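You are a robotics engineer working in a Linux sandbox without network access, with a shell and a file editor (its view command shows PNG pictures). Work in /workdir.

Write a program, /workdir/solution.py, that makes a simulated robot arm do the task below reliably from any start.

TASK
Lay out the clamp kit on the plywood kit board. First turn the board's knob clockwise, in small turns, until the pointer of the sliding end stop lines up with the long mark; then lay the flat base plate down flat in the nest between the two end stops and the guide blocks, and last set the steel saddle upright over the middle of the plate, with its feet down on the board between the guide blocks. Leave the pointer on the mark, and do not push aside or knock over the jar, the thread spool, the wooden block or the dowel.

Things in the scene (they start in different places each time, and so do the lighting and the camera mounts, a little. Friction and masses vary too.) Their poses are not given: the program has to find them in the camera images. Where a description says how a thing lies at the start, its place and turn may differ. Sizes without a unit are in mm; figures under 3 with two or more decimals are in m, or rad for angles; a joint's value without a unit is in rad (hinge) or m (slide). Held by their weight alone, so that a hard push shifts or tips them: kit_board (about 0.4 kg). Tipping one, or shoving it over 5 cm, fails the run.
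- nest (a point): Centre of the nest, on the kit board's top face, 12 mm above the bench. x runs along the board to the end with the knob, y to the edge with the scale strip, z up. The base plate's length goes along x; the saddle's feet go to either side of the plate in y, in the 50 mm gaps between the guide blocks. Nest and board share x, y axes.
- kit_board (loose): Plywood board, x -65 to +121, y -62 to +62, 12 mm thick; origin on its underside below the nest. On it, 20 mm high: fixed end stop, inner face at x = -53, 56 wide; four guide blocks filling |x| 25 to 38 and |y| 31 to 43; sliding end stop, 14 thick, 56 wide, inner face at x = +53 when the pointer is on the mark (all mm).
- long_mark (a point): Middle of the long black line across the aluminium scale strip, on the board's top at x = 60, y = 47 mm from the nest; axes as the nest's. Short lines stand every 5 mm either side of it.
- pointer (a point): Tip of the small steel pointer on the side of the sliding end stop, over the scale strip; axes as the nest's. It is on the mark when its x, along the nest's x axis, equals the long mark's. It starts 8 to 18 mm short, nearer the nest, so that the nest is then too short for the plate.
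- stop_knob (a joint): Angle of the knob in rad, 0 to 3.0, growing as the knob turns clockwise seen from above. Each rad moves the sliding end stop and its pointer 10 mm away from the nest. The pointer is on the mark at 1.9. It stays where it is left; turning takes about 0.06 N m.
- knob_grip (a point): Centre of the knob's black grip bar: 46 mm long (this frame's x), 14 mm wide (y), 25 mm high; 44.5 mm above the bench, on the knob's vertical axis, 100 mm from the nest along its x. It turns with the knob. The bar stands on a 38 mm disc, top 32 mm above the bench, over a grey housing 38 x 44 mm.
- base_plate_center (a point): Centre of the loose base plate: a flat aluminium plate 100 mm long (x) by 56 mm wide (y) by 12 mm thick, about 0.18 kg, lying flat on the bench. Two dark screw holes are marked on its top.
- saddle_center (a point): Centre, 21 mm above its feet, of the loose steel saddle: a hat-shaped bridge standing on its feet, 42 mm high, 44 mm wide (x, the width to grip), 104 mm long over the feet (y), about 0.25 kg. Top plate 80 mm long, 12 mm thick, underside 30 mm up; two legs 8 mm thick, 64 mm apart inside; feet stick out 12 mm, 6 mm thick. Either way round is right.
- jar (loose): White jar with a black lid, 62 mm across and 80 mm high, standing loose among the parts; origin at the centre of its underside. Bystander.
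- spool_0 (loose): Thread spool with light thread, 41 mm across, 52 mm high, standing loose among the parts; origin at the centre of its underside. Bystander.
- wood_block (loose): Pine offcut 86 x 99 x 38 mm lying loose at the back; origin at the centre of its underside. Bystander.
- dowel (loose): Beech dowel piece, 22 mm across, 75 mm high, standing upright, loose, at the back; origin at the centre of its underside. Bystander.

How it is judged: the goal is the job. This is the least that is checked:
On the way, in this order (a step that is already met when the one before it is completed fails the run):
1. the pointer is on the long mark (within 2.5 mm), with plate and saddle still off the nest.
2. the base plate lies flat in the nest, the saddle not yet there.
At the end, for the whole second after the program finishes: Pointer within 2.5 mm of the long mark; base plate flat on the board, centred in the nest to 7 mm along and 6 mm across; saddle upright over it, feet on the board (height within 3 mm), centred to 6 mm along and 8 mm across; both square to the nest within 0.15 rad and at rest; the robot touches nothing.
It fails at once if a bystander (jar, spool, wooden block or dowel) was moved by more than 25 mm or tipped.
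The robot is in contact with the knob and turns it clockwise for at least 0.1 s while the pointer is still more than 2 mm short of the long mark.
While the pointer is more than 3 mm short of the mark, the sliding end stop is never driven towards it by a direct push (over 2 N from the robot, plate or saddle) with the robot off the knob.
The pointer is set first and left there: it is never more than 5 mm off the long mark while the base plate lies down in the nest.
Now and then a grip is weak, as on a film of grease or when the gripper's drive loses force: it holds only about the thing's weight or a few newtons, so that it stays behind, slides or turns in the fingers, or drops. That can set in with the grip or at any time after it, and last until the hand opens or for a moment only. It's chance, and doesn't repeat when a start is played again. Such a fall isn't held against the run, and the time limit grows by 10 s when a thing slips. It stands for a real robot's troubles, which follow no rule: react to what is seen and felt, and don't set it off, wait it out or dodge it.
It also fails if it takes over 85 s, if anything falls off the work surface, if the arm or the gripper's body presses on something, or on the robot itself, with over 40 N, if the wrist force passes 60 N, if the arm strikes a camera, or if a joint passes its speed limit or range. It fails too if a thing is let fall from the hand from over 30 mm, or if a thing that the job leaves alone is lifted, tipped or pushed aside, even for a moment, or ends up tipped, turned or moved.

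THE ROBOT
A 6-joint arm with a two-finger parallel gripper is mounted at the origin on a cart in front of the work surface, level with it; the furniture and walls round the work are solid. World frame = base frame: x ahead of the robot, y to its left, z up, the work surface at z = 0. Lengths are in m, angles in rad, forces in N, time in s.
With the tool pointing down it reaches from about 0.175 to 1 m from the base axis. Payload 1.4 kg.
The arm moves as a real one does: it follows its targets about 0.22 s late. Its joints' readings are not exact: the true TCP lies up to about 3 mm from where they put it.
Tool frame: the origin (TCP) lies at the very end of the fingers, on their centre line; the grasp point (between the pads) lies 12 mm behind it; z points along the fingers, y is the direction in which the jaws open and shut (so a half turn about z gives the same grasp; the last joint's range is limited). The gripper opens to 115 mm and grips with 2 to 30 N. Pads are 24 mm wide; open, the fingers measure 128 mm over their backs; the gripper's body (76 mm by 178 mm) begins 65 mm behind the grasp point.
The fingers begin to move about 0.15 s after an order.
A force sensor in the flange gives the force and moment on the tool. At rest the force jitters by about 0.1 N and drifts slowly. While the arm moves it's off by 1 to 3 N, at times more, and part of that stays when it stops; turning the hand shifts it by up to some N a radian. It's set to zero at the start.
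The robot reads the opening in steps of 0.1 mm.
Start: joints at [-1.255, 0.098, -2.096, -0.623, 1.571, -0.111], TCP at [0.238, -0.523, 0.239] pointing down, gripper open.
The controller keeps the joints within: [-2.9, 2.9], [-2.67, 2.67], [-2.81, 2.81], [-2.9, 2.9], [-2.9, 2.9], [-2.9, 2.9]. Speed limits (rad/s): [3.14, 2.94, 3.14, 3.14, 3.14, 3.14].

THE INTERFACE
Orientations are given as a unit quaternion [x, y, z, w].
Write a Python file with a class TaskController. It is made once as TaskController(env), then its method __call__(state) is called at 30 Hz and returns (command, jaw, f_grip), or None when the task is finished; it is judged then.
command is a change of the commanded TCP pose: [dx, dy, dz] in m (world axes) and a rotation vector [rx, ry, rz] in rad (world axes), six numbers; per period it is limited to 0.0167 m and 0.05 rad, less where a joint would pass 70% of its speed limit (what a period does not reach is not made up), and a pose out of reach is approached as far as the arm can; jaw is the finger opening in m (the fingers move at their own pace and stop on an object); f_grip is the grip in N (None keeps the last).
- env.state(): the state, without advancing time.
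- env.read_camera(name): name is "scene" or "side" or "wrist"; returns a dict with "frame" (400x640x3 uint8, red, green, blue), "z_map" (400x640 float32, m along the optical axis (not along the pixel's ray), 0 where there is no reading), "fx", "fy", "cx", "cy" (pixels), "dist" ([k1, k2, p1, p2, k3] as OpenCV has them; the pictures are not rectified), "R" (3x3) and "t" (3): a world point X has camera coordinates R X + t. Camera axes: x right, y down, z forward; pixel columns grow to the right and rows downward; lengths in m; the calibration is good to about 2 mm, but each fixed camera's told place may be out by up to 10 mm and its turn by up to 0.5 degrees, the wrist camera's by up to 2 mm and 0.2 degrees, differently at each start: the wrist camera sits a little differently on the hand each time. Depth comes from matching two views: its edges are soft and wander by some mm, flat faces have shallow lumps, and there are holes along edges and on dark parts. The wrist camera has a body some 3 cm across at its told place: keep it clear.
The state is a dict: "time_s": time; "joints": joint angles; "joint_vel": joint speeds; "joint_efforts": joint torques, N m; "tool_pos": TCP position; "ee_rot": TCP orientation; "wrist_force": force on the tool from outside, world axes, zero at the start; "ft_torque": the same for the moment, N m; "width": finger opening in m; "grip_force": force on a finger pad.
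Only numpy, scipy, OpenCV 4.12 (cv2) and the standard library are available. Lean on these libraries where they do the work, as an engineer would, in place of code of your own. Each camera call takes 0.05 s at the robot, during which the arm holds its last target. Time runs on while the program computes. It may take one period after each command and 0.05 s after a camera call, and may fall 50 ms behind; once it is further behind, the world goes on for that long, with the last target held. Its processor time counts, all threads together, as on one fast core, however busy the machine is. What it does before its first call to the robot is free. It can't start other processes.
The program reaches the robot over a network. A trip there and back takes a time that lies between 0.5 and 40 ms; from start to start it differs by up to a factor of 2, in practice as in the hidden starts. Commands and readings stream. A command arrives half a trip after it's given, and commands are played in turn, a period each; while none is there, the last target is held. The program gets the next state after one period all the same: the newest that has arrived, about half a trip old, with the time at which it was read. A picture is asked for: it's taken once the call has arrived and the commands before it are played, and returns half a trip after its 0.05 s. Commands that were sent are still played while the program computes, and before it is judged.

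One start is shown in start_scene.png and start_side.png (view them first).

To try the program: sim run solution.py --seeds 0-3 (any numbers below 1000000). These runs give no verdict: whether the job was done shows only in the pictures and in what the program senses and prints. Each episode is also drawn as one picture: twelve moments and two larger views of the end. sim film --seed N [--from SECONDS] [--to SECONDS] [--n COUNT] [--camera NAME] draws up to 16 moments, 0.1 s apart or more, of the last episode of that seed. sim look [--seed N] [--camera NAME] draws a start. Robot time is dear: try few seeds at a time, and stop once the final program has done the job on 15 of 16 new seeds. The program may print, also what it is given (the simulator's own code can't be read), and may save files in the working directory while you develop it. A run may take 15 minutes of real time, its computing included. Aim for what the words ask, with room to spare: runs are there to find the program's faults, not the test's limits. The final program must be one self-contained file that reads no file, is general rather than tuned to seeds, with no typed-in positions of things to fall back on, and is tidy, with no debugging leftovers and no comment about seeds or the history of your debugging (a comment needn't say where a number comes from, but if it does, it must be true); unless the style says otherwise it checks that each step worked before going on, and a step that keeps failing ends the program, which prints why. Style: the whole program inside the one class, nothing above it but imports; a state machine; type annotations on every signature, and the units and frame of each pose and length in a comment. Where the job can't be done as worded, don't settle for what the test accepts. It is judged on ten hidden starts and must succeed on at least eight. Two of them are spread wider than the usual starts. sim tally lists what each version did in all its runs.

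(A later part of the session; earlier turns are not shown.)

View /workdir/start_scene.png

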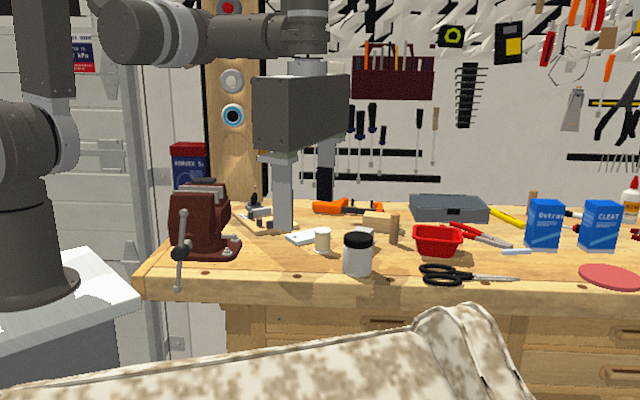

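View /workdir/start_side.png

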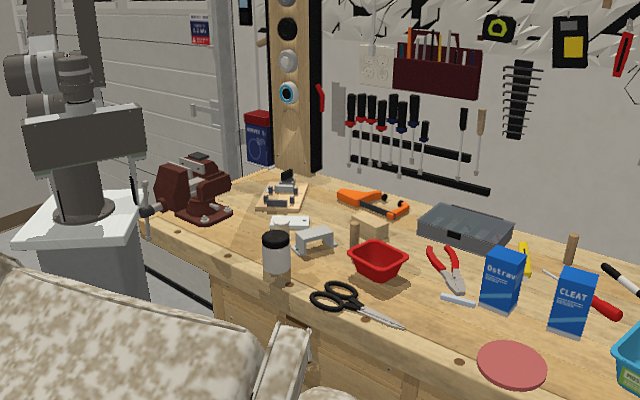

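```bash
cd /workdir; cat > solution.py <<'E'
import itertools
from dataclasses import dataclass
from enum import Enum, auto
from typing import Any, Callable, Generator, Optional

import cv2
import numpy as np
from scipy.optimize import least_squares
from scipy.spatial.transform import Rotation


class TaskController:
    """Sets the kit board's end stop, then lays the base plate and the saddle in the nest.

    A state machine: each state is a generator that yields one command per period and returns
    the next state. INSPECT looks at the board after every step and picks what is still to do.

    Units are m, rad, N and s. A pose is a 4x4 matrix, in the world frame unless said otherwise.
      tool frame:  origin at the fingertips (TCP), z along the fingers, y along the jaws' travel.
      nest frame:  origin at the nest's centre on the board's top, x to the knob, z up.
      part frame:  origin at the centre of the part's top face, x along it, z up out of it.
    A stance is a tool pose as six numbers that can be interpolated without passing the last
    joint's limit: TCP x, y, z (world), lean (rotation vector, world x and y), and yaw.
    """

    class State(Enum):
        SURVEY = auto()
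        INSPECT = auto()
        TURN_KNOB = auto()
        LOCATE = auto()
        PICK = auto()
        CARRY = auto()
        PLACE = auto()
        PUT_BACK = auto()
        RECOVER = auto()
        DONE = auto()

    class StepFailed(Exception):
        """The present step did not work; the hand is cleared and the step is tried again."""

    class GiveUp(Exception):
        """The job cannot be finished."""

    @dataclass
    class Part:
        name: str
        length: float                      # m, top face, part x
        width: float                       # m, top face, part y: the width that is gripped
        height: float                      # m
        span: float                        # m, overall, part x
        nest_yaw: float                    # rad, of part x in the nest frame
        depths: tuple[float, ...]          # m, fingertips below the top face, best first
        pose: Optional[np.ndarray] = None  # part frame in the world, as last seen
        home: Optional[np.ndarray] = None  # part frame in the world, as first seen

    @dataclass
    class View:
        points: np.ndarray   # m, world, one per pixel; NaN on the hand and where nothing is read
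        depth: np.ndarray    # m along the optical axis, NaN likewise
        metal: np.ndarray    # per pixel: grey or white rather than wood-coloured
        camera: np.ndarray   # camera frame in the world
        tool: np.ndarray     # tool frame in the world when the picture was taken

    Command = tuple[np.ndarray, float, float]  # pose change (m, rad; world), jaw (m), grip (N)
    Steps = Generator[Command, None, Any]

    PERIOD = 1 / 30        # s
    LAG = 0.22             # s, of the arm behind its targets
    MAX_FAILURES = 5       # of any one step
    MAX_STROKES = 8        # of the knob

    # Kit board, nest frame (m). A face is centre x, y, half sizes x, y, top z, and step down.
    BOARD_THICKNESS = 0.012
    BOARD_FACES = (
        (0.028, 0.0, 0.093, 0.062, 0.0, 0.012),
        (0.0315, 0.037, 0.0065, 0.006, 0.02, 0.02),
        (0.0315, -0.037, 0.0065, 0.006, 0.02, 0.02),
        (-0.0315, 0.037, 0.0065, 0.006, 0.02, 0.02),
        (-0.0315, -0.037, 0.0065, 0.006, 0.02, 0.02),
    )
    BLOCK_HEIGHT = 0.02
    BLOCK_GAP_X = 0.025    # the guide blocks leave |x| below this free
    MARK_X = 0.06
    KNOB_X = 0.1
    KNOB_TOP = 0.045
    BAR_LENGTH = 0.046
    BAR_WIDTH = 0.014
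    TRAVEL_PER_RAD = 0.01  # m of pointer travel
    MAX_TURN = 0.62        # rad, one small turn

    # Robot (m): hand in the tool frame, then the wrist's links.
    MAX_JAW = 0.115
    PAD_HALF = 0.012
    PAD_TOP = -0.05
    FINGER_THICKNESS = 0.0065
    BODY = ((-0.038, -0.089, -0.165), (0.038, 0.089, -0.077))
    CAMERA_BODY = ((0.066, -0.024, -0.168), (0.102, 0.012, -0.132))
    WRIST_TO_TCP = 0.2119
    WRIST_LINK = 0.1684
    SHOULDER_OFFSET = 0.0639
    WRIST_RANGE = 2.8      # rad, used of the last joint's range

    # Height map of the bench (m, world).
    MAP_ORIGIN = np.array([0.1, -0.65])
    MAP_SHAPE = (450, 550)  # cells along x, y
    CELL = 0.002
    MARGINS = np.array([0.0, 0.002, 0.004, 0.006, 0.008, 0.012, 0.016, 0.02], np.float32)

    # Search pattern over the bench, as stances. The first three are always flown: they also
    # map the furniture, and the third leans to see up the wall behind the bench.
    SURVEY_STANCES = (
        (0.38, -0.17, 0.29, 0.0, 0.0, -0.5),
        (0.60, -0.24, 0.28, 0.0, 0.0, -0.3),
        (0.54, 0.03, 0.26, 0.4, 0.0, -1.3),
        (0.50, -0.06, 0.28, 0.0, 0.0, -0.6),
        (0.50, -0.34, 0.28, 0.0, 0.0, -0.6),
        (0.68, -0.24, 0.28, 0.0, 0.0, -0.6),
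    )

    def __init__(self, env: Any) -> None:
        self.plate = self.Part("base plate", 0.1, 0.056, 0.012, 0.1, 0.0, (0.01, 0.008, 0.006))
        self.saddle = self.Part("saddle", 0.08, 0.044, 0.042, 0.104, np.pi / 2, (0.017, 0.012))
        self.hand_points = self._hand_points()  # m, tool frame
        self.heights = np.full(self.MAP_SHAPE, -1.0, np.float32)  # m, world z; -1 where free
        self.grown: Optional[np.ndarray] = None  # the heights, dilated by each of MARGINS
        self.rays: Optional[np.ndarray] = None   # per pixel, camera frame, z = 1
        self.lens: tuple[np.ndarray, np.ndarray] = (np.eye(3), np.zeros(5))
        self.mount_error = np.zeros(3)  # m, tool frame: seen minus true place of the pads
        self.bench_z = 0.0              # m, world, as the wrist camera sees it
        self.nest: Optional[np.ndarray] = None  # nest frame in the world
        self.pointer_short = 0.0        # m, nest x from the pointer to the long mark
        self.bar_yaw = 0.0              # rad, of the knob's bar in the nest frame
        self.part = self.plate          # the part being worked on
        self.held: Optional[np.ndarray] = None  # part frame in the tool frame while gripped
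        self.strokes = 0
        self.failures: dict[str, int] = {}
        self.jaw = self.MAX_JAW         # m
        self.grip = 30.0                # N
        self.env = env
        self.sensed = env.state()
        self.stance = self._stance(self._tool())  # where the tool is told to be
        self.machine = self._run()

    def __call__(self, state: dict[str, Any]) -> Optional[Command]:
        self.sensed = state
        return next(self.machine, None)

    # ---------------------------------------------------------------- state machine

    def _run(self) -> Steps:
        State = self.State
        handlers = {
            State.SURVEY: self._survey, State.INSPECT: self._inspect,
            State.TURN_KNOB: self._turn_knob, State.LOCATE: self._locate,
            State.PICK: self._pick, State.CARRY: self._carry, State.PLACE: self._place,
            State.PUT_BACK: self._put_back, State.RECOVER: self._recover,
        }
        state = State.SURVEY
        try:
            while state is not State.DONE:
                try:
                    state = yield from handlers[state]()
                except self.StepFailed as problem:
                    self._count_failure(f"{state.name} ({self.part.name} next)", str(problem))
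                    state = State.RECOVER
            self._say("done: pointer on the mark, plate and saddle in the nest")
        except self.GiveUp as reason:
            self._say(f"giving up: {reason}")

    def _count_failure(self, step: str, reason: str) -> None:
        self._say(f"{step}: {reason}")
        self.failures[step] = self.failures.get(step, 0) + 1
        if self.failures[step] >= self.MAX_FAILURES:
            raise self.GiveUp(f"{step} keeps failing: {reason}")

    def _say(self, text: str) -> None:
        print(f"[{self.sensed['time_s']:5.1f} s] {text}")

    def _survey(self) -> Steps:
        """Maps the bench from above until the board and both parts are found."""
        first = self.rays is None
        if first:
            self._calibrate_mount()
        self.heights[:] = -1.0 if first else np.where(self.heights > 0.1, self.heights, -1.0)
        self.nest = self.plate.pose = self.saddle.pose = None
        missing: list[str] = []
        for index, stance in enumerate(np.array(self.SURVEY_STANCES)):
            if first and index < 3:
                yield from self._follow(self._path([stance], 0.5))
            else:
                yield from self._travel(stance)
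            yield from self._settle(0.01)
            view = self._look()
            self._map(view)
            for part in (self.plate, self.saddle):
                if part.pose is None:
                    part.pose = self._find_part(view, part)
                if part.home is None:
                    part.home = part.pose
            if index >= 2:
                if self.nest is None:
                    self.nest = self._find_board()
                found = {"board": self.nest, "plate": self.plate.pose, "saddle": self.saddle.pose}
                missing = [name for name, pose in found.items() if pose is None]
                if "plate" in missing and self.part is self.saddle:
                    missing.remove("plate")
                if not missing:
                    return self.State.INSPECT
        raise self.GiveUp(f"not found lying the right way up on the bench: {', '.join(missing)}")

    def _inspect(self) -> Steps:
        """Measures the board and the pointer, checks the parts in the nest, picks the next step."""
        view = yield from self._look_at(self.nest @ (0.04, 0.0, 0.01, 1.0), 0.11)
        nest = self._fit_board(view)
        if nest is None:
            self._count_failure("finding the board", "it is not where it was")
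            return self.State.SURVEY
        self.nest = nest
        self._read_knob(view)
        self._say(f"pointer {self.pointer_short * 1e3:.1f} mm short of the mark")
        plate_in = self._is_seated(view, self.plate)
        if abs(self.pointer_short) > (0.0018 if plate_in else 0.0008):
            return self.State.TURN_KNOB
        if plate_in and self._is_seated(view, self.saddle):
            return self.State.DONE
        self.part = self.saddle if plate_in else self.plate
        return self.State.LOCATE

    def _turn_knob(self) -> Steps:
        """Gives the knob one small turn towards the mark and lets go of it."""
        self.strokes += 1
        if self.strokes > self.MAX_STROKES:
            raise self.GiveUp("the pointer does not come to the mark")
        remaining = self.pointer_short / self.TRAVEL_PER_RAD  # rad, clockwise
        arc, width = self._plan_turn(remaining / np.ceil(abs(remaining) / self.MAX_TURN))
        rise = np.array([0.0, 0.0, 0.03, 0.0, 0.0, 0.0])  # m, world: clears the bar's top
        self.jaw, self.grip = width + 0.016, 15.0
        yield from self._travel(arc[0] + rise)
        yield from self._settle(0.003)
        yield from self._follow(self._path([arc[0]], 0.07), 8.0)
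        yield from self._settle(0.0007, 8.0)
        yield from self._close(width)
        yield from self._follow(self._path(list(arc[1:]), 0.1, 0.9), 20.0)
        yield from self._settle(0.001, 20.0)
        yield from self._open(width + 0.014)
        yield from self._follow(self._path([arc[-1] + rise], 0.2))
        return self.State.INSPECT

    def _locate(self) -> Steps:
        """Measures the part from close above; if it is not there, looks from higher up."""
        part = self.part
        if part.pose is None:
            return self.State.SURVEY
        for height in (0.11, 0.24):  # m, TCP above the bench
            view = yield from self._look_at(part.pose[:, 3], height)
            pose = self._find_part(view, part)
            if pose is not None:
                part.pose = pose
                return self.State.PICK
        self._count_failure(f"finding the {part.name}", "it is not where it was")
        return self.State.SURVEY

    def _pick(self) -> Steps:
        """Grips the part across its width, lifts it, and checks that it came along."""
        part = self.part
        self._unmap(part)
        grasp, self.jaw = self._plan_grasp(part)
        self.grip = 30.0
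        yield from self._travel(grasp + np.r_[part.pose[:3, 2] * 0.035, 0.0, 0.0, 0.0])
        yield from self._settle(0.003)
        yield from self._follow(self._path([grasp], 0.06), 8.0)
        yield from self._settle(0.0006, 8.0)
        yield from self._close(part.width)
        self.held = np.linalg.inv(self._tool()) @ part.pose
        self.held[1, 3] = 0.0  # the jaws centre it
        yield from self._follow(self._path([grasp + (0.0, 0.0, 0.045, 0.0, 0.0, 0.0)], 0.12))
        yield from self._settle(0.004)
        self._measure_held(self._look())
        return self.State.CARRY

    def _carry(self) -> Steps:
        """Brings the part over the nest and measures both again in one picture."""
        if not self._fingers_fit(self.part, self.held):
            return self.State.PUT_BACK
        over = self._seating_stance(self._seat(self.part))
        over[2] += self.BLOCK_HEIGHT + 0.012
        yield from self._travel(over)
        yield from self._settle(0.002)
        view = self._look()
        self._measure_held(view)
        nest = self._fit_board(view)
        if nest is not None:
            self.nest = nest
        return self.State.PLACE if self._fingers_fit(self.part, self.held) else self.State.PUT_BACK

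    def _place(self) -> Steps:
        """Lowers the part into the nest and lets go; if it catches on the way, lifts it again."""
        seat = self._seat(self.part)
        gap = yield from self._lower(seat)
        if gap > 0.004:
            self._count_failure(f"seating the {self.part.name}", f"caught {gap * 1e3:.0f} mm up")
            yield from self._follow(self._path([self.stance + (0, 0, 0.036 - gap, 0, 0, 0)], 0.1))
            yield from self._settle(0.003)
            self._measure_held(self._look())
            return self.State.CARRY
        yield from self._release(seat)
        return self.State.INSPECT

    def _put_back(self) -> Steps:
        """Sets a badly held part down where it came from, to grip it afresh."""
        self._count_failure(f"holding the {self.part.name}", "it sits badly in the fingers")
        over = self._seating_stance(self.part.home)
        over[2] += 0.04
        yield from self._travel(over)
        yield from self._lower(self.part.home)
        yield from self._release(self.part.home)
        return self.State.LOCATE

    def _recover(self) -> Steps:
        """After a failed step: sets down what is still held, else opens and draws the hand up."""
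        if self.held is not None:
            self.part.pose = self._tool() @ self.held
            self.part.pose[2, 3] = self.bench_z + self.part.height
            if self._is_holding():
                yield from self._follow(self._path([self.stance + (0, 0, 0.02, 0, 0, 0)], 0.1))
                return self.State.PUT_BACK
            self.held = None
        if self.nest is None:
            return self.State.SURVEY
        yield from self._open(min(max(self.jaw, self.sensed["width"] + 0.012), self.MAX_JAW))
        clear = self.stance.copy()
        clear[2] = max(clear[2], 0.085)
        yield from self._follow(self._path([clear], 0.15))
        near_nest = np.linalg.norm(self.stance[:2] - self.nest[:2, 3]) < 0.15
        return self.State.INSPECT if near_nest else self.State.LOCATE

    # ---------------------------------------------------------------- hand

    def _close(self, width: float) -> Steps:
        """Closes the jaws and checks that they hold something `width` (m) wide firmly."""
        self.jaw = 0.0
        readings = []
        for _ in range(45):
            yield self._command(self.stance)
            readings.append(self.sensed["width"])
            if (len(readings) > 8 and np.ptp(readings[-4:]) < 0.0003
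                    and self.sensed["grip_force"] > 0.6 * self.grip):
                break
        if abs(readings[-1] - width) > 0.004:
            raise self.StepFailed(f"the jaws closed to {readings[-1] * 1e3:.1f} mm")
        if self.sensed["grip_force"] < 0.3 * self.grip:
            raise self.StepFailed(f"the grip is only {self.sensed['grip_force']:.1f} N")

    def _open(self, width: float) -> Steps:
        """Opens the jaws to `width` (m)."""
        self.jaw = width
        for _ in range(40):
            yield self._command(self.stance)
            if self.sensed["width"] > width - 0.003:
                return
        raise self.StepFailed("the jaws do not open")

    def _is_holding(self) -> bool:
        return self.sensed["width"] > self.part.width - 0.004

    def _lower(self, seat: np.ndarray) -> Steps:
        """Lowers the held part to the pose `seat` (world) until it touches.

        Returns the height (m) above `seat` at which it stopped.
        """
        goal = self._seating_stance(seat)
        up = np.array([0.0, 0.0, 1.0, 0.0, 0.0, 0.0])
        yield from self._follow(self._path([goal + up * (self.stance[2] - goal[2])], 0.05, 0.5))
        yield from self._settle(0.0006)
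        touched = self._force_watch(4.0)
        path = self._path([goal + up * 0.004], 0.035)
        path = np.vstack([path, np.linspace(path[-1], goal - up * 0.0015, 14)])
        for stance in np.vstack([path, np.tile(path[-1], (8, 1))]):
            yield self._command(stance)
            if touched():
                yield from self._halt()
                break
        return self.sensed["tool_pos"][2] - goal[2]

    def _release(self, pose: np.ndarray) -> Steps:
        """Lets go of the part, now at `pose` (world), and draws the fingers up past it."""
        self.held, self.part.pose = None, pose
        yield from self._open(self.part.width + 0.013)
        yield from self._follow(self._path([self.stance + (0.0, 0.0, 0.05, 0.0, 0.0, 0.0)], 0.15))

    # ---------------------------------------------------------------- motion

    def _command(self, stance: np.ndarray, trim: Optional[np.ndarray] = None) -> Command:
        """One period's step to `stance`, plus `trim` (m, rad; world) against a tracking error."""
        if self.held is not None and not self._is_holding():
            raise self.StepFailed(f"the {self.part.name} slipped out of the fingers")
        before, after = self._poses(np.array([self.stance, stance]))
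        self.stance = stance
        step = self._difference(after, before)
        return step if trim is None else step + trim, self.jaw, self.grip

    def _force_watch(self, limit: float) -> Callable[[], bool]:
        """A test for the wrist force having changed by over `limit` (N) from what it is now."""
        base = np.array(self.sensed["wrist_force"])
        return lambda: bool(np.linalg.norm(self.sensed["wrist_force"] - base) > limit)

    def _halt(self) -> Steps:
        """Takes the target back to where the tool is, so that the arm stops pressing."""
        here = self._stance(self._tool())
        for stance in np.linspace(self.stance, here, 2 + int(self._extent(here) / 0.012))[1:]:
            yield self._command(stance)

    def _extent(self, stance: np.ndarray) -> float:
        """How far (m) `stance` is from the present one, a radian counting as 0.3 m."""
        return float(np.linalg.norm((stance - self.stance) * (1, 1, 1, 0.3, 0.3, 0.3)))

    def _follow(self, path: np.ndarray, force_limit: float = 18.0) -> Steps:
        """Plays `path` (stances, one per period); stops if a force over the limit (N) is met."""
        touched = self._force_watch(force_limit)
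        for stance in path:
            yield self._command(stance)
            if touched():
                yield from self._halt()
                raise self.StepFailed("the hand met an obstacle")

    def _settle(self, tolerance: float, force_limit: float = 18.0) -> Steps:
        """Waits out the arm's lag, then trims the target until within `tolerance` (m) of it."""
        yield from self._follow(np.tile(self.stance, (round(self.LAG / self.PERIOD), 1)), force_limit)
        touched = self._force_watch(force_limit)
        for tick in range(30):
            error = self._difference(self._poses(self.stance), self._tool())
            speed = np.abs(self.sensed["joint_vel"]).max()  # rad/s
            miss = np.linalg.norm(error * (1, 1, 1, 0.1, 0.1, 0.1))
            if (miss < tolerance and speed < 0.01 + 8 * tolerance) or touched():
                return
            yield self._command(self.stance, 0.08 * error if tick > 2 else None)

    def _path(self, corners: list[np.ndarray], speed: float, turn_rate: float = 1.35) -> np.ndarray:
        """Stances, one per period, from the present one through `corners`, with rounded corners.

        `speed` is in m/s and `turn_rate` in rad/s.
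        """
        knots = np.array([self.stance, *corners])
        legs = np.diff(knots, axis=0)
        durations = np.maximum(np.linalg.norm(legs[:, :3], axis=1) / speed,
                               np.linalg.norm(legs[:, 3:], axis=1) / turn_rate)
        times = np.r_[0.0, np.cumsum(durations + 1e-6)]
        window = np.hanning(9 + int(20 * speed))[1:-1]
        ticks = np.arange(2 - len(window), times[-1] / self.PERIOD + len(window)) * self.PERIOD
        return np.column_stack([
            np.convolve(np.interp(ticks, times, column), window / window.sum(), "valid")
            for column in knots.T])

    def _travel(self, goal: np.ndarray) -> Steps:
        """Goes to the stance `goal` by the shortest, lowest route that keeps clear of the map."""
        start = self.stance
        extra = self._finger_points(max(self.jaw, self.sensed["width"]))
        if self.held is not None:
            extra = np.vstack([extra, self._apply(self.held, self._part_points(self.part))])
        wanted = min(0.015, self._clearance(np.array([start, goal]), extra).min() - 0.001)
        sidesteps = [(0.0, 0.0)] + [(radius * np.cos(angle), radius * np.sin(angle))
                                    for radius in (0.05, 0.1) for angle in np.arange(6) * np.pi / 3]
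        routes = [[goal]]
        for lift, sidestep in itertools.product((0.0, 0.025, 0.055, 0.11, 0.19), sidesteps):
            corners = np.array([start, (start + goal) / 2, goal])
            corners[:, 2] = max(start[2], goal[2]) + lift
            corners[1, :2] += sidestep
            routes.append([*corners, goal])
        routes.sort(key=lambda route: np.linalg.norm(
            np.diff([start, *route], axis=0)[:, :3] * (1, 1, 2), axis=1).sum())
        best, best_clearance = None, 0.002
        for route in routes:
            path = self._path(route, 0.4 if self.held is None else 0.22)
            clearance = self._clearance(path[::2], extra).min()
            if clearance > best_clearance:
                best, best_clearance = path, clearance
                if clearance >= wanted:
                    break
        if best is None:
            raise self.StepFailed("no free way for the hand")
        yield from self._follow(best)

    def _look_at(self, target: np.ndarray, height: float) -> Steps:
        """Takes and maps a view of `target` (m, world) with the TCP `height` (m) above the bench."""
        stances = np.array([
            (target[0] - ahead * np.cos(yaw), target[1] - ahead * np.sin(yaw), height + lift, 0, 0, yaw)
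            for yaw in self.stance[5] + np.arange(-10, 11) * 0.3
            for ahead in (0.05, 0.075) for lift in (0.0, 0.04, 0.1)])
        clearance = self._clearance(stances, self._finger_points(0.09))
        effort = np.array([self._extent(stance) for stance in stances]) + 2 * stances[:, 2]
        self.jaw = 0.09
        yield from self._travel(stances[np.argmax(100 * clearance - effort)])
        yield from self._settle(0.004)
        view = self._look()
        self._map(view)
        return view

    # ---------------------------------------------------------------- grasp planning

    def _grasp_pose(self, yaw: float, lean: float, shift: float, depth: float) -> np.ndarray:
        """Tool pose in the frame of a top face, turned by `yaw` and leaning about the jaws' axis.

        The TCP is `shift` (m) off centre; the fingertips' lowest corner is `depth` (m) below the face.
        """
        place = self._frame((shift, 0.0, self.PAD_HALF * abs(np.sin(lean)) - depth))
        place[:3, :3] = Rotation.from_euler("XY", (np.pi, lean)).as_matrix()
        return self._frame(yaw=yaw) @ place

    def _plan_turn(self, angle: float) -> tuple[np.ndarray, float]:
        """Stances along a clockwise turn of the knob by `angle` (rad), and the width (m) to grip.

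        The bar is taken by its sides or by its ends, the hand leaning if a wall is in the way.
        """
        options = list(itertools.product(range(4), (0.0, -0.2, 0.2, -0.4, 0.4, -0.6, 0.6)))
        grasps = np.array([self._grasp_pose(quarter * np.pi / 2, lean, 0.0, 0.02)
                           for quarter, lean in options])
        for share in (1.0, 0.5):
            bars = np.array([self.nest @ self._frame((self.KNOB_X, 0.0, self.KNOB_TOP), yaw)
                             for yaw in self.bar_yaw - np.linspace(0.0, angle * share, 7)])
            arcs = self._stance(bars[None] @ grasps[:, None])
            clearance = self._clearance(arcs.reshape(-1, 6)).reshape(len(options), -1).min(axis=1)
            effort = [0.04 * self._extent(arc[0]) + 0.01 * abs(lean) + 0.002 * (quarter % 2)
                      for arc, (quarter, lean) in zip(arcs, options)]
            best = np.argmax(4 * np.minimum(clearance, 0.016) - effort)
            if clearance[best] > 0.007:
                break
        if clearance[best] < 0.002:
            raise self.StepFailed("no room for the hand at the knob")
        return arcs[best], self.BAR_LENGTH if options[best][0] % 2 else self.BAR_WIDTH

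    def _plan_grasp(self, part: Part) -> tuple[np.ndarray, float]:
        """The stance and jaw opening (m) with the most room, both at the part and at the nest."""
        options = list(itertools.product(
            (0.0, np.pi), (0.0, -0.2, 0.2, -0.4, 0.4), (0.0, -0.006, 0.006, -0.02, 0.02), part.depths))
        grasps = np.array([self._grasp_pose(*option) for option in options])  # part frame
        picks = self._stance(part.pose @ grasps)
        room = self._clearance(picks)
        score = np.array([
            -0.012 * abs(lean) - 0.4 * abs(shift) - 0.8 * (part.depths[0] - depth)
            - 0.012 * (not self._fingers_fit(part, np.linalg.inv(grasp)))
            - 0.003 * self._extent(pick)
            for (_, lean, shift, depth), grasp, pick in zip(options, grasps, picks)])
        at_nest = []
        for seat in (self._seat(part), self._seat(part) @ self._frame(yaw=np.pi)):
            places = self._stance(seat @ grasps)
            at_nest.append(np.minimum(self._clearance(places), 0.008)
                           - 0.001 * np.abs(places[:, 5] - picks[:, 5]))
        score += np.max(at_nest, axis=0)
        openings = part.width + np.array([0.02, 0.01])
        rooms = np.array([np.minimum(room, self._clearance(picks, self._finger_points(opening), False))
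                          for opening in openings])
        scores = score + np.minimum(rooms, 0.008) + 5 * np.minimum(rooms, 0.003) - [[0.0], [0.002]]
        opening, best = np.unravel_index(np.argmax(scores), scores.shape)
        if rooms[opening, best] < -0.003:
            raise self.StepFailed(f"no room for the hand at the {part.name}")
        return picks[best], openings[opening]

    def _seat(self, part: Part) -> np.ndarray:
        """The part's frame in the world when it is in its place in the nest."""
        return self.nest @ self._frame((0.0, 0.0, part.height), part.nest_yaw)

    def _seating_stance(self, seat: np.ndarray) -> np.ndarray:
        """The stance that puts the held part at `seat` (world), whichever way round is handier."""
        seats = np.array([seat, seat @ self._frame(yaw=np.pi)])
        stances = self._stance(seats @ np.linalg.inv(self.held))
        room = np.minimum(self._clearance(stances), 0.008)
        return stances[np.argmax(room - 0.001 * np.abs(stances[:, 5] - self.stance[5]))]

    def _fingers_fit(self, part: Part, held: np.ndarray) -> bool:
        """Whether a part `held` (its pose in the tool frame) can be seated between the blocks."""
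        tool = self._frame((0.0, 0.0, part.height), part.nest_yaw) @ np.linalg.inv(held)
        x, _, z = self._apply(tool, self._finger_points(part.width + 0.013)).T  # m, nest frame
        hits_block = (z < self.BLOCK_HEIGHT + 0.001) & (np.abs(x) > self.BLOCK_GAP_X - 0.002)
        return bool(tool[2, 2] < -0.85 and z.min() > -0.0005 and not hits_block.any())

    # ---------------------------------------------------------------- clearance

    def _map(self, view: View) -> None:
        """Adds a view to the height map, leaving out the smeared pixels along depth edges."""
        depth = np.nan_to_num(view.depth, nan=9.0)
        spread = cv2.morphologyEx(depth, cv2.MORPH_GRADIENT, np.ones((3, 3), np.uint8))
        points = view.points[spread < 0.022 * view.depth]
        on_bench = np.abs(points[:, 2] - self.bench_z) < 0.006
        if on_bench.sum() > 5000:
            self.bench_z = float(np.median(points[on_bench, 2]))
        points = points[points[:, 2] > self.bench_z + 0.005]
        walls = points[:, 2] > 0.23  # nothing on the bench is this tall; walls go on upwards
        np.maximum.at(self.heights, self._cells(points), np.where(walls, 1.0, points[:, 2]))
        self.grown = None

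    def _unmap(self, part: Part) -> None:
        """Takes a part that is about to be gripped out of the height map."""
        half = np.array([part.span, part.width]) / 2 + 0.004
        points = self._box_points((*-half, 0.0), (*half, 0.0), 0.001)
        cells = self._cells(self._apply(part.pose, points))
        top = self._apply(part.pose, points)[:, 2].max() + 0.005
        self.heights[cells] = np.where(self.heights[cells] < top, -1.0, self.heights[cells])
        self.grown = None

    def _cells(self, points: np.ndarray) -> tuple[np.ndarray, np.ndarray]:
        """The height map's indices under `points` (m, world)."""
        return tuple(np.clip(((points[..., axis] - self.MAP_ORIGIN[axis]) / self.CELL).astype(int),
                             0, self.MAP_SHAPE[axis] - 1) for axis in (0, 1))

    def _clearance(self, stances: np.ndarray, extra: Optional[np.ndarray] = None,
                   with_robot: bool = True) -> np.ndarray:
        """Per stance, the gap (m, up to the largest of MARGINS) between the robot and the map.

        The gripper's body, the camera and the wrist count, and `extra` points (m, tool frame).
        It is negative in a collision and beyond the last joint's range.
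        """
        if self.grown is None:
            sizes = 2 * np.round(self.MARGINS / self.CELL).astype(int) + 1
            self.grown = np.dstack([cv2.dilate(
                self.heights, cv2.getStructuringElement(cv2.MORPH_ELLIPSE, (size, size))) for size in sizes])
        poses = self._poses(stances)
        local = ([self.hand_points] if with_robot else []) + ([] if extra is None else [extra])
        points = self._apply(poses, np.vstack(local))
        wrist, last_joint = self._wrist_points(poses)
        if with_robot:
            points = np.concatenate([points, wrist], axis=1)
        rows, columns = self._cells(points)
        near = points[..., 2] - self.grown[rows, columns, -1] < self.MARGINS[-1]
        above = points[near][:, 2:] - self.grown[rows[near], columns[near]]
        gaps = np.full(near.shape, self.MARGINS[-1])
        gaps[near] = np.minimum(above[:, 0], np.maximum(above, self.MARGINS).min(axis=1))
        return np.where(np.abs(last_joint) < self.WRIST_RANGE, gaps.min(axis=1), -1.0)

    def _wrist_points(self, poses: np.ndarray) -> tuple[np.ndarray, np.ndarray]:
        """Per tool pose: points (m, world) on the wrist's links, and the last joint's angle (rad)."""
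        along = poses[:, :3, 2]
        centre = poses[:, :3, 3] - self.WRIST_TO_TCP * along
        base = (np.arctan2(centre[:, 1], centre[:, 0])
                - np.arcsin(self.SHOULDER_OFFSET / np.hypot(centre[:, 0], centre[:, 1])))
        left = np.column_stack([-np.sin(base), np.cos(base), np.zeros_like(base)])
        link = np.cross(along, left)
        link /= np.linalg.norm(link, axis=1, keepdims=True)
        last_joint = np.arctan2(-np.sum(link * poses[:, :3, 1], axis=1), np.sum(link * poses[:, :3, 0], axis=1))
        # Rings round the link and round the fourth joint's housing (m, along link, left and down).
        ring = np.linspace(-np.pi / 2, np.pi / 2, 7)
        shape = [(-back, 0.03 * np.sin(a), 0.03 * np.cos(a))
                 for back in np.arange(-0.03, self.WRIST_LINK, 0.02) for a in ring]
        shape += [(0.038 * np.sin(a) - self.WRIST_LINK, side, 0.038 * np.cos(a))
                  for side in np.linspace(-0.09, 0.035, 8) for a in ring]
        axes = np.stack([link, left, np.cross(left, link)], axis=1)
        return centre[:, None] + np.array(shape) @ axes, last_joint

    def _hand_points(self) -> np.ndarray:
        """Points (m, tool frame) on the underside and the edges of the gripper's body and the camera."""
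        clouds = []
        for low, high in (self.BODY, self.CAMERA_BODY):
            points = self._box_points(low, high, 0.011)
            on_face = np.isclose(points, low) | np.isclose(points, high)
            clouds.append(points[(on_face.sum(axis=1) >= 2) | np.isclose(points[:, 2], high[2])])
        return np.vstack(clouds)

    def _finger_points(self, opening: float) -> np.ndarray:
        """Points (m, tool frame) on both fingers at a jaw `opening` (m)."""
        x, y, z = np.meshgrid(np.linspace(-self.PAD_HALF, self.PAD_HALF, 4),
                              opening / 2 + np.array([0.0, self.FINGER_THICKNESS]),
                              (0.0, -0.01, -0.02, -0.035, -0.055))
        finger = np.column_stack([x.ravel(), y.ravel(), z.ravel()])
        return np.vstack([finger, finger * (1, -1, 1)])

    def _part_points(self, part: Part) -> np.ndarray:
        """Points (m, part frame) over the part's underside."""
        corner = np.array([part.span / 2, part.width / 2])
        return self._box_points((*-corner, -part.height), (*corner, -part.height), 0.011)

    # ---------------------------------------------------------------- vision

    def _look(self, with_fingers: bool = False) -> View:
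        """Reads the wrist camera."""
        image = self.env.read_camera("wrist")
        if self.rays is None:
            self.lens = (np.array([[image["fx"], 0, image["cx"]], [0, image["fy"], image["cy"]], [0, 0, 1]]),
                         np.asarray(image["dist"], float))
            rows, columns = image["z_map"].shape
            pixels = np.dstack(np.meshgrid(np.arange(columns), np.arange(rows))).astype(np.float32)
            flat = cv2.undistortPoints(pixels.reshape(-1, 1, 2), *self.lens).reshape(rows, columns, 2)
            self.rays = np.dstack([flat, np.ones((rows, columns), np.float32)])
        self.sensed = self.env.state()
        tool = self._tool()
        camera = np.eye(4)
        camera[:3, :3] = np.transpose(image["R"])
        camera[:3, 3] = -camera[:3, :3] @ image["t"] - tool[:3, :3] @ self.mount_error
        depth = cv2.medianBlur(image["z_map"], 3)
        in_camera = self.rays * depth[..., None]
        unread = depth <= 0
        if not with_fingers:
            x, y, z = cv2.split(cv2.transform(in_camera, (np.linalg.inv(tool) @ camera)[:3]))
            finger = (np.abs(x) < 0.017) & (z < 0.003) & (np.abs(np.abs(y) - self.sensed["width"] / 2 - 0.005) < 0.006)
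            hand = (finger | ((z < -0.06) & (np.abs(x) < 0.045) & (np.abs(y) < 0.1))) & ~unread
            unread |= cv2.dilate(hand.astype(np.uint8), np.ones((9, 9), np.uint8)) > 0
        points = cv2.transform(in_camera, camera[:3])
        points[unread] = depth[unread] = np.nan
        saturation = cv2.cvtColor(image["frame"], cv2.COLOR_RGB2HSV)[..., 1]
        return self.View(points, depth, saturation < 55, camera, tool)

    def _calibrate_mount(self) -> None:
        """Finds how the camera sits on the hand from where it sees the open fingers."""
        view = self._look(with_fingers=True)
        x, y, z = self._apply(np.linalg.inv(view.tool), view.points[view.depth < 0.25]).T
        half = self.sensed["width"] / 2
        pads = (z > self.PAD_TOP + 0.006) & (z < -0.008) & (np.abs(x) < 0.007) & (np.abs(np.abs(y) - half) < 0.006)
        error_y = (np.median(y[pads & (y < 0)]) + np.median(y[pads & (y > 0)])) / 2
        behind = np.abs(y - error_y) - half  # m behind a pad's face
        fronts = (z > -0.075) & (z < -0.01) & (np.abs(behind - 0.0035) < 0.0015) & (np.abs(x - self.PAD_HALF) < 0.006)
        error_x = np.median(x[fronts]) - self.PAD_HALF
        tops = (np.abs(z - self.PAD_TOP) < 0.006) & (np.abs(x - error_x) < 0.008) & (np.abs(behind - 0.0014) < 0.0007)
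        error = np.array([error_x, error_y, np.median(z[tops]) - self.PAD_TOP])
        self.mount_error = np.clip(np.nan_to_num(error), -0.004, 0.004)

    def _find_board(self) -> Optional[np.ndarray]:
        """The nest frame in the world, roughly, by matching the board's relief to the height map."""
        cell, radius = 2 * self.CELL, 36  # m, cells
        relief = cv2.morphologyEx(self.heights, cv2.MORPH_CLOSE, np.ones((3, 3), np.uint8))[::2, ::2]
        relief = np.sqrt(np.clip(relief - self.bench_z, 0.0, 0.06))
        u, v = np.mgrid[-radius:radius + 1, -radius:radius + 1] * cell
        housing = (self.KNOB_X, 0.0, 0.019, 0.02, 0.03, 0.0)
        fixed_stop = (-0.058, 0.0, 0.005, 0.028, self.BLOCK_HEIGHT, 0.0)
        best, best_match = None, 0.5
        for yaw in np.arange(60) * np.pi / 30:
            x, y = u * np.cos(yaw) + v * np.sin(yaw) + 0.028, v * np.cos(yaw) - u * np.sin(yaw)
            template = np.zeros(u.shape, np.float32)
            for face_x, face_y, half_x, half_y, top, _ in (*self.BOARD_FACES, housing, fixed_stop):
                template[(np.abs(x - face_x) < half_x) & (np.abs(y - face_y) < half_y)] = top + self.BOARD_THICKNESS
            matches = cv2.matchTemplate(relief, np.sqrt(template), cv2.TM_CCOEFF_NORMED)
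            index = np.unravel_index(np.argmax(matches), matches.shape)
            if matches[index] > best_match:
                centre = self.MAP_ORIGIN + (np.array(index) + radius) * cell + self.CELL / 2
                best_match = matches[index]
                best = self._frame((*centre, self.bench_z + self.BOARD_THICKNESS), yaw) @ self._frame((-0.028, 0, 0))
        return best

    def _fit_board(self, view: View) -> Optional[np.ndarray]:
        """The nest frame in the world, refined on the board's outline and its guide blocks."""
        return self._fit(view, self.nest, self.BOARD_FACES, (0.014, 0.006, 0.004), 60)

    def _read_knob(self, view: View) -> None:
        """Reads the pointer, which is on the sliding stop's centre line, and the bar's direction."""
        x, y, z = self._apply(np.linalg.inv(self.nest), view.points[np.isfinite(view.depth)]).T
        stop = (np.abs(z - self.BLOCK_HEIGHT) < 0.003) & (x > 0.028) & (x < 0.078) & (np.abs(y) < 0.022)
        bar = (np.abs(z - self.KNOB_TOP) < 0.004) & (np.hypot(x - self.KNOB_X, y) < 0.028)
        if stop.sum() < 100 or bar.sum() < 100:
            raise self.StepFailed("the sliding stop or the knob is hidden")
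        face = (0.0, 0.0, 0.007, 0.028, 0.0, self.BLOCK_HEIGHT)
        guess = self.nest @ self._frame((np.median(x[stop]), 0.0, self.BLOCK_HEIGHT))
        slider = self._fit(view, guess, (face,), (0.004, 0.004), 20)
        if slider is None:
            raise self.StepFailed("the pointer cannot be read")
        self.pointer_short = self.MARK_X - (np.linalg.inv(self.nest) @ slider)[0, 3]
        line = cv2.fitLine(np.float32(np.column_stack([x[bar], y[bar]])), cv2.DIST_L2, 0, 1e-4, 1e-3).ravel()
        self.bar_yaw = float(np.arctan2(line[1], line[0]))

    def _find_part(self, view: View, part: Part) -> Optional[np.ndarray]:
        """The part's frame in the world, from a flat metal patch the size of its top face."""
        points = view.points
        smooth = cv2.blur(np.nan_to_num(points, nan=-9.0), (3, 3))
        normals = np.cross(cv2.Sobel(smooth, -1, 1, 0, ksize=5), cv2.Sobel(smooth, -1, 0, 1, ksize=5))
        flat = np.abs(normals[..., 2]) > 0.78 * np.linalg.norm(normals, axis=2)
        rise = points[..., 2] - self.bench_z
        mask = flat & view.metal & (rise > 0.5 * part.height) & (rise < 0.11) & (smooth[..., 2] > 0)
        mask = cv2.morphologyEx(mask.astype(np.uint8), cv2.MORPH_OPEN, np.ones((3, 3), np.uint8))
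        count, labels, stats, _ = cv2.connectedComponentsWithStats(mask, connectivity=4)
        best, best_misfit = None, 0.012
        for label in np.flatnonzero(stats[1:count, cv2.CC_STAT_AREA] > 400) + 1:
            patch = labels == label
            plane = self._plane(points[patch])
            around = points[(cv2.dilate(patch.astype(np.uint8), np.ones((9, 9), np.uint8)) > 0) & view.metal]
            local = self._apply(np.linalg.inv(plane), around)
            local = local[np.abs(local[:, 2]) < 0.003]
            if len(local) < 400:
                continue
            centre, size, degrees = cv2.minAreaRect(np.float32(local[:, :2]))
            misfit = max(abs(max(size) - part.length), abs(min(size) - part.width))
            if misfit < best_misfit:
                guess = plane @ self._frame((*centre, 0.0), np.radians(degrees + 90 * (size[0] < size[1])))
                pose = self._fit_part(view, part, guess)
                if pose is not None:
                    best, best_misfit = pose, misfit
        return best

    def _fit_part(self, view: View, part: Part, guess: np.ndarray) -> Optional[np.ndarray]:
        """The part's frame in the world, refined from `guess` on the outline of its top face."""
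        face = (0.0, 0.0, part.length / 2, part.width / 2, 0.0, 0.012)
        return self._fit(view, guess, (face,), (0.01, 0.005, 0.004), 25)

    def _is_seated(self, view: View, part: Part) -> bool:
        """Whether the part is seen lying square and flat in its place in the nest."""
        seat = self._seat(part)
        pose = self._fit_part(view, part, seat)
        if pose is None:
            return False
        error = self._difference(np.linalg.inv(seat) @ pose, np.eye(4))  # m, rad; part frame
        top = self._top_plane(view, part, pose, 0.005)
        if top is None or top[:3, 2] @ seat[:3, 2] < np.cos(0.05):
            return False
        self._say(f"{part.name} is off the nest's centre by {np.round(error[:3] * 1e3, 1)} mm, {error[5]:.3f} rad")
        return bool(np.all(np.abs(error) < (0.005, 0.005, 0.0025, 1.0, 1.0, 0.12)))

    def _measure_held(self, view: View) -> None:
        """Measures how the part sits in the fingers; it may have slid, or turned about their axis."""
        part = self.part
        x, y, z = self._apply(np.linalg.inv(view.tool), view.points[view.metal & np.isfinite(view.depth)]).T
        between = (np.abs(y) < part.width / 2 - 0.006) & (np.hypot(x, z) < 0.07)
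        x, z = x[between], z[between]
        # Seen along the jaws' axis the top face is a line: vote for its slope and offset.
        slopes = np.arange(-0.9, 0.91, 0.03)
        edges = np.arange(-0.036, 0.0041, 0.002)
        votes = np.array([np.histogram(z * np.cos(a) - x * np.sin(a), edges)[0] for a in slopes])
        row, column = np.unravel_index(np.argmax(votes), votes.shape)
        slope, offset = slopes[row], edges[column] + 0.001
        on_top = np.abs(z * np.cos(slope) - x * np.sin(slope) - offset) < 0.002
        pose = None
        if on_top.sum() > 500:
            near_end = np.percentile((x * np.cos(slope) + z * np.sin(slope))[on_top], 99.5)
            turned = self._frame()
            turned[:3, :3] = Rotation.from_euler("YX", (-slope, np.pi)).as_matrix()
            guess = view.tool @ turned @ self._frame((near_end - part.length / 2, 0.0, -offset))
            top = self._top_plane(view, part, guess, 0.004)
            pose = None if top is None else self._fit_part(view, part, top)
        if pose is None:
            raise self.StepFailed(f"the {part.name} is not seen in the fingers")
        self.held = np.linalg.inv(view.tool) @ pose

    def _top_plane(self, view: View, part: Part, pose: np.ndarray, band: float) -> Optional[np.ndarray]:
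        """`pose` (world) tipped on to the points seen within `band` (m) of the part's top face."""
        local = self._apply(np.linalg.inv(pose), view.points[::2, ::2].reshape(-1, 3))
        local = local[np.all(np.abs(local) < (part.length / 2 - 0.004, part.width / 2 - 0.004, band), axis=1)]
        if len(local) < 60:
            return None
        plane = self._plane(local)
        plane[:3, 3] = (0.0, 0.0, plane[:3, 3] @ plane[:3, 2] / plane[2, 2])
        return pose @ plane

    def _fit(self, view: View, pose: np.ndarray, faces: tuple[tuple[float, ...], ...],
             reaches: tuple[float, ...], needed: int) -> Optional[np.ndarray]:
        """Refines `pose` (world) in x, y, z and yaw so that the edges of `faces` meet those seen.

        Each round searches `reaches` (m) to either side of the edges; None if fewer than
        `needed` points on the edges agree in the end.
        """
        spots, normals, steps = [], [], []  # m, in the frame of `pose`
        for face_x, face_y, half_x, half_y, top, step in faces:
            for normal in np.array([(1, 0, 0), (-1, 0, 0), (0, 1, 0), (0, -1, 0)]):
                out, along = (half_x, half_y) if normal[0] else (half_y, half_x)
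                for t in np.linspace(0.003 - along, along - 0.003, int(along / 0.0012)):
                    spots.append(np.array([face_x, face_y, top]) + out * normal + t * normal[[1, 0, 2]])
                    normals.append(normal)
                    steps.append(step)
        spots, normals, steps = np.array(spots), np.array(normals), np.array(steps)
        for reach in reaches:
            misses, rises = self._probe_edges(view, pose, spots, normals, steps, reach)
            seen = np.isfinite(misses)
            if seen.sum() < needed:
                return None
            effect = np.column_stack([normals[seen, :2], np.cross(spots[seen], normals[seen])[:, 2]])
            effect = np.vstack([effect, np.diag((0.3, 0.3, 0.01))])  # unseen directions stay put
            wanted = np.r_[misses[seen], 0.0, 0.0, 0.0]
            fit = least_squares(lambda change: effect @ change - wanted, np.zeros(3), lambda _: effect.copy(),
                                loss="soft_l1", f_scale=0.0005, x_scale=(0.001, 0.001, 0.02))
            pose = pose @ self._frame((*fit.x[:2], np.median(rises[seen])), fit.x[2])
        agree = np.abs(fit.fun[:-3]) < 0.0015
        return pose if agree.sum() >= max(needed, 0.6 * len(agree)) else None

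    def _probe_edges(self, view: View, pose: np.ndarray, spots: np.ndarray, normals: np.ndarray,
                     steps: np.ndarray, reach: float) -> tuple[np.ndarray, np.ndarray]:
        """Scans the depth image outwards across the edge at each of `spots` (m, frame of `pose`).

        Returns how far (m) the seen edge lies outside the spot, NaN where none is seen, and how
        far (m) the face beside it lies above the spot.
        """
        offsets = np.arange(-reach - 0.001, reach + 0.006, 0.0005)
        scans = spots[:, None] + offsets[:, None] * normals[:, None]
        to_camera = np.linalg.inv(view.camera) @ pose
        in_camera = self._apply(to_camera, scans.reshape(-1, 3))
        flat = in_camera[:, :2] / in_camera[:, 2:]
        matrix, distortion = self.lens
        squared = np.sum(flat ** 2, axis=1, keepdims=True)
        flat *= 1 + squared * (distortion[0] + squared * (distortion[1] + squared * distortion[4]))
        pixels = np.float32(flat * matrix.diagonal()[:2] + matrix[:2, 2]).reshape(len(spots), -1, 2)
        depth = cv2.remap(view.depth, pixels, None, cv2.INTER_LINEAR, borderValue=np.nan)
        eye = np.linalg.inv(to_camera)[:3, 3]
        hits = eye + (scans - eye) * (depth / in_camera[:, 2].reshape(depth.shape))[..., None]
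        rise = hits[..., 2] - spots[:, 2:]
        # Depth edges are soft: the true edge is where the height is halfway down the step.
        level = np.maximum(np.fmin.reduce(rise, axis=1, initial=0.0), -steps)[:, None] / 2
        on_face = np.abs(rise) < 0.003
        run = 6  # samples, from the face to the foot of a soft edge
        drops = (rise[:, run - 1:-1] >= level) & (rise[:, run:] < level) & on_face[:, :-run] & (level < -0.0025)
        rows, index = np.arange(len(spots)), np.argmax(drops, axis=1) + run
        above, below = rise[rows, index - 1], rise[rows, index]
        with np.errstate(invalid="ignore", divide="ignore"):
            misses = offsets[index] - 0.0005 * (level[:, 0] - below) / (above - below)
        # Where the side wall faces the camera, that is on the wall, below the edge itself.
        facing = np.maximum(np.sum((eye - spots) * normals, axis=1), 0.0) / (eye[2] - spots[:, 2])
        misses += facing * level[:, 0]
        return np.where(drops.any(axis=1), misses, np.nan), rise[rows, index - run]

    # ---------------------------------------------------------------- geometry

    def _tool(self) -> np.ndarray:
        """The tool frame in the world, as the robot reads it."""
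        pose = self._frame(self.sensed["tool_pos"])
        pose[:3, :3] = Rotation.from_quat(self.sensed["ee_rot"]).as_matrix()
        return pose

    @staticmethod
    def _frame(origin: Any = (0.0, 0.0, 0.0), yaw: float = 0.0) -> np.ndarray:
        """A pose at `origin` (m), turned by `yaw` (rad) about z, in the caller's frame."""
        c, s = np.cos(yaw), np.sin(yaw)
        return np.array([[c, -s, 0, origin[0]], [s, c, 0, origin[1]], [0, 0, 1, origin[2]], [0, 0, 0, 1.0]])

    @staticmethod
    def _poses(stances: np.ndarray) -> np.ndarray:
        """Tool poses (world) for one stance or several."""
        rows = np.atleast_2d(stances)
        lean = Rotation.from_rotvec(np.column_stack([rows[:, 3:5], np.zeros(len(rows))]))
        down = Rotation.from_euler("xz", np.column_stack([np.full(len(rows), np.pi), rows[:, 5]]))
        poses = np.tile(np.eye(4), (len(rows), 1, 1))
        poses[:, :3, :3], poses[:, :3, 3] = (lean * down).as_matrix(), rows[:, :3]
        return poses.reshape(*np.shape(stances)[:-1], 4, 4)

    @staticmethod
    def _stance(poses: np.ndarray) -> np.ndarray:
        """Stances for one tool pose (world) or several; yaw is within half a turn of the arm's bearing."""
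        rows = poses.reshape(-1, 4, 4)
        axis = np.cross((0.0, 0.0, -1.0), rows[:, :3, 2])
        lean = axis / np.sinc(np.arccos(np.clip(-rows[:, 2, 2], -1, 1)) / np.pi)[:, None]
        heading = Rotation.from_rotvec(-lean).apply(rows[:, :3, 0])
        bearing = np.arctan2(rows[:, 1, 3], rows[:, 0, 3])
        yaw = bearing + (np.arctan2(heading[:, 1], heading[:, 0]) - bearing + np.pi) % (2 * np.pi) - np.pi
        return np.column_stack([rows[:, :3, 3], lean[:, :2], yaw]).reshape(*poses.shape[:-2], 6)

    @staticmethod
    def _difference(to: np.ndarray, start: np.ndarray) -> np.ndarray:
        """Shift (m) and rotation vector (rad) between two poses, in the axes they are given in."""
        turn = Rotation.from_matrix(to[:3, :3] @ start[:3, :3].T).as_rotvec()
        return np.r_[to[:3, 3] - start[:3, 3], turn]

    @staticmethod
    def _apply(poses: np.ndarray, points: np.ndarray) -> np.ndarray:
        """`points` (m) taken from the frame of one pose, or of each of several, to its parent frame."""
        return points @ np.swapaxes(poses[..., :3, :3], -1, -2) + poses[..., None, :3, 3]

    @staticmethod
    def _plane(points: np.ndarray) -> np.ndarray:
        """A frame at the middle of `points` (m), in their frame, with z along their upward normal."""
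        normal = np.linalg.eigh(np.cov(points.T))[1][:, 0]
        pose = np.eye(4)
        pose[:3, :3] = Rotation.align_vectors([normal * np.sign(normal[2])], [(0, 0, 1)])[0].as_matrix()
        pose[:3, 3] = points.mean(axis=0)
        return pose

    @staticmethod
    def _box_points(low: tuple[float, ...], high: tuple[float, ...], spacing: float) -> np.ndarray:
        """A grid of points filling the box between the corners `low` and `high` (m, any frame)."""
        axes = [np.linspace(a, b, int(np.ceil((b - a) / spacing)) + 1) for a, b in zip(low, high)]
        return np.stack(np.meshgrid(*axes), axis=-1).reshape(-1, 3)
E
cat > off.py <<'E'
import pickle,glob,time,numpy as np,cv2
from solution import TaskController as T
np.set_printoptions(suppress=True,linewidth=200,precision=2)
class Env:
    def __init__(s,c): s.c=c
    def state(s): return s.c['st']
    def read_camera(s,n): return s.c
def xy(p): return None if p is None else np.r_[p[:3,3]*1000,np.degrees(np.arctan2(p[1,0],p[0,0]))%180,np.degrees(np.arccos(min(1,p[2,2])))]
def run(f,cal,idx,nmap):
    p,l=pickle.load(open(f,'rb'));e=Env(p[cal]);t=T(e);t._calibrate_mount();print(f,t.mount_error*1000)
    V=[]
    for i in idx:
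        e.c=p[i];t0=time.process_time();v=t._look();t1=time.process_time();t._map(v);V.append(v);t2=time.process_time()
        print(' ',i,xy(t._find_part(v,t.plate)),xy(t._find_part(v,t.saddle)),np.array([t1-t0,t2-t1,time.process_time()-t2]))
    t0=time.process_time();n=t._find_board();print('  coarse',xy(n),time.process_time()-t0)
    for v in V:
        t.nest=n;t0=time.process_time();m=t._fit_board(v)
        if m is None: print('  none');continue
        t.nest=m
        try: t._read_knob(v)
        except Exception as x: print(x)
        print('  board',xy(m),'short %.2f bar %.3f sum %.3f'%(t.pointer_short*1000,t.bar_yaw,(t.bar_yaw+1.9-t.pointer_short*100+1.57)%np.pi-1.57),round(time.process_time()-t0,3))
if __name__=='__main__':
    run('d/p3_10493421.pkl',2,range(7,14-1),0)
    run('d/p1_225106464.pkl',2,(2,3,6,7),0)
    for f in sorted(glob.glob('d/p2_*')): run(f,1,(2,3),0)
E
python3 off.py
```

```text
d/p3_10493421.pkl [0.12 1.72 0.46]
  7 [ 598.08 -158.68   13.31  116.94    0.23] [ 489.51 -246.37   44.29  141.73    0.21] [0.01 0.01 0.11]
  8 [ 599.99 -156.38   14.37  115.72    0.16] None [0.01 0.01 0.08]
  9 [ 600.87 -156.96   14.4   116.4     0.24] None [0.01 0.01 0.08]
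  10 None None [0.01 0.01 0.08]
  11 [ 601.74 -157.12   13.87  116.41    0.05] None [0.01 0.01 0.09]
  12 [ 601.21 -157.21   13.64  116.67    0.12] [ 491.96 -244.19   43.69  141.81    0.12] [0.01 0.01 0.08]
  coarse [229.   171.    14.39   0.     0.  ] 0.08943915499999999
  none
  none
  none
  none
  none
  none
d/p1_225106464.pkl [0.14 1.71 0.49]
  2 [ 598.5  -157.84   14.09  116.66    0.62] [ 491.01 -245.14   44.17  141.77    0.05] [0.01 0.01 0.09]
  3 [ 600.63 -157.18   14.04  116.65    0.08] [ 492.69 -244.66   43.95  141.25    0.46] [0.01 0.01 0.08]
  6 [ 601.33 -157.23   14.02  116.29    0.11] None [0.01 0.01 0.08]
  7 [ 599.77 -158.01   14.22  116.33    0.36] [ 491.58 -245.24   44.26  140.86    0.23] [0.01 0.01 0.1 ]
  coarse [765.   -73.    14.38   0.     0.  ] 0.0848798399999997
  none
  none
  none
  none
d/p2_159140368.pkl [ 0.6   1.51 -0.11]
  2 [ 575.44 -199.93   14.5    25.95    0.3 ] [ 529.04 -315.86   44.87  177.3     0.45] [0.05 0.01 0.34]
  3 [ 577.02 -198.67   14.18   25.31    0.17] [ 529.45 -314.93   44.37  176.05    0.24] [0.01 0.01 0.19]
  coarse [594.07  15.15  15.01  84.     0.  ] 0.08705949799999946
  board [591.23  15.13  14.24  82.28   0.  ] short 14.84 bar -0.399 sum 0.017 0.572
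  board [592.58  16.01  14.51  82.47   0.  ] short 14.11 bar -0.433 sum 0.056 0.287
d/p2_196776377.pkl [-0.55  0.62  1.36]
  2 [ 602.88 -335.58   14.21  101.57    0.43] [ 461.3  -219.6    43.76   77.71    0.28] [0.06 0.04 0.21]
  3 None [ 462.15 -218.52   44.43   76.97    0.32] [0.01 0.01 0.12]
  coarse [551.18   3.61  14.66  78.     0.  ] 0.08333470499999951
  board [549.5    6.55  13.15  78.04   0.  ] short 15.13 bar -0.399 sum -0.012 0.244
  board [551.2    7.02  13.96  78.07   0.  ] short 14.47 bar -0.422 sum 0.031 0.447
d/p2_223225050.pkl [-0.78  0.39  1.52]
  2 [ 578.59 -267.29   14.56  121.11    0.23] [ 564.84 -363.63   44.62  160.12    0.27] [0.04 0.04 0.19]
  3 [ 579.93 -265.96   14.07  120.76    0.09] None [0.01 0.01 0.07]
  coarse [562.07 -32.85  15.08  84.     0.  ] 0.08308488999999941
  board [557.05 -31.25  14.3   81.31   0.  ] short 13.81 bar -0.645 sum -0.126 0.42
  board [559.05 -30.1   14.46  81.2    0.  ] short 12.51 bar -0.624 sum 0.025 0.364
d/p2_225875861.pkl [-1.46  2.18  2.05]
  2 [ 484.37 -230.1    13.53   27.64    0.4 ] [ 635.28 -326.31   44.56   31.74    0.46] [0.04 0.01 0.36]
  3 [ 485.99 -229.37   14.54   27.52    0.25] [ 636.91 -327.34   42.56   31.27    0.78] [0.01 0.01 0.19]
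  coarse [535.18 -24.39  14.55  78.     0.  ] 0.08890745799999955
  board [528.63 -22.23  12.28  76.76   0.  ] short 16.47 bar -0.258 sum -0.005 0.318
  board [531.43 -22.    13.61  76.89   0.  ] short 15.98 bar -0.219 sum 0.083 0.161
d/p2_641524823.pkl [-0.11 -0.04  0.56]
  2 [ 607.56 -279.3    12.95    1.92    0.11] [ 437.89 -272.94   43.2   142.92    0.21] [0.01 0.01 0.08]
  3 [ 609.9  -280.49   12.44    1.43    0.5 ] [ 439.49 -272.57   42.45  143.52    0.58] [0.01 0.01 0.17]
  coarse [ 527.18 -116.39   13.02   78.      0.  ] 0.09013213099999895
  board [ 523.77 -116.32   12.53   77.97    0.  ] short 11.86 bar -0.654 sum 0.060 0.082
  board [ 526.25 -116.71   12.54   77.49    0.  ] short 12.56 bar -0.672 sum -0.028 0.349
d/p2_679886790.pkl [-0.6   2.21  0.93]
  2 [ 619.25 -147.68   14.37   59.12    0.17] [ 498.14 -271.6    44.3   162.37    0.54] [0.01 0.01 0.08]
  3 [ 621.02 -146.54   14.37   59.53    0.12] [ 499.26 -270.5    44.23  162.12    0.13] [0.01 0.01 0.11]
  coarse [613.65   8.37  14.73 108.     0.  ] 0.09144777899999923
  board [610.79   8.89  14.02 105.88   0.  ] short 12.45 bar -0.761 sum -0.106 0.77
  board [612.43   9.05  14.42 105.63   0.  ] short 11.29 bar -0.746 sum 0.025 0.258
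d/p2_827578351.pkl [0.62 1.33 0.39]
  2 [ 593.12 -188.6    13.38   26.46    0.12] [ 557.22 -292.62   44.09    1.74    0.4 ] [0.03 0.05 0.16]
  3 [ 595.15 -187.98   13.97   26.25    0.2 ] [ 557.5  -292.41   44.68    0.13    0.1 ] [0.01 0.01 0.08]
  coarse [605.   -41.    14.03  90.     0.  ] 0.08930842500000047
  board [605.36 -42.33  12.62  88.65   0.  ] short 15.95 bar -0.288 sum 0.017 0.304
  board [606.28 -42.06  13.6   88.81   0.  ] short 15.53 bar -0.328 sum 0.020 0.304
d/p2_830356662.pkl [-1.2   1.36  0.82]
  2 [ 673.13 -231.67   13.16   93.08    0.2 ] [ 561.01 -307.41   43.42  168.8     0.16] [0.02 0.01 0.09]
  3 [ 675.56 -231.71   13.29   93.78    0.21] None [0.01 0.01 0.2 ]
  coarse [306.35 -93.46  13.41  36.     0.  ] 0.08706557300000028
  none
the sliding stop or the knob is hidden
  board [ 307.18 -113.38   13.81   44.75    0.  ] short 0.00 bar 0.000 sum -1.242 0.28
d/p2_889910350.pkl [-0.84  2.01 -0.21]
  2 [ 594.46 -235.67   14.36   48.04    0.27] None [0.01 0.02 0.15]
  3 [ 594.99 -235.51   14.61   47.94    0.28] [ 519.16 -164.07   44.94   16.53    0.39] [0.02 0.02 0.2 ]
  coarse [527.18  35.61  15.17  78.     0.  ] 0.1557171819999983
  board [525.09  35.89  13.21  78.89   0.  ] short 8.58 bar -1.105 sum -0.064 0.194
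  board [526.76  36.75  14.24  78.57   0.  ] short 8.31 bar -1.042 sum 0.027 0.478
d/p2_965624631.pkl [-0.38  2.77  0.91]
  2 [ 523.46 -265.39   12.81   81.58    0.32] [ 690.69 -159.4    43.37  126.      0.04] [0.02 0.02 0.15]
  3 [ 525.05 -266.71   13.86   82.33    0.42] None [0.02 0.03 0.13]
  coarse [582.07 -16.85  13.71  84.     0.  ] 0.16595049000000017
  board [582.61 -14.52  11.87  84.99   0.  ] short 17.14 bar -0.179 sum 0.007 0.166
  board [585.2  -14.95  13.25  85.29   0.  ] short 16.69 bar -0.198 sum 0.033 0.287
```

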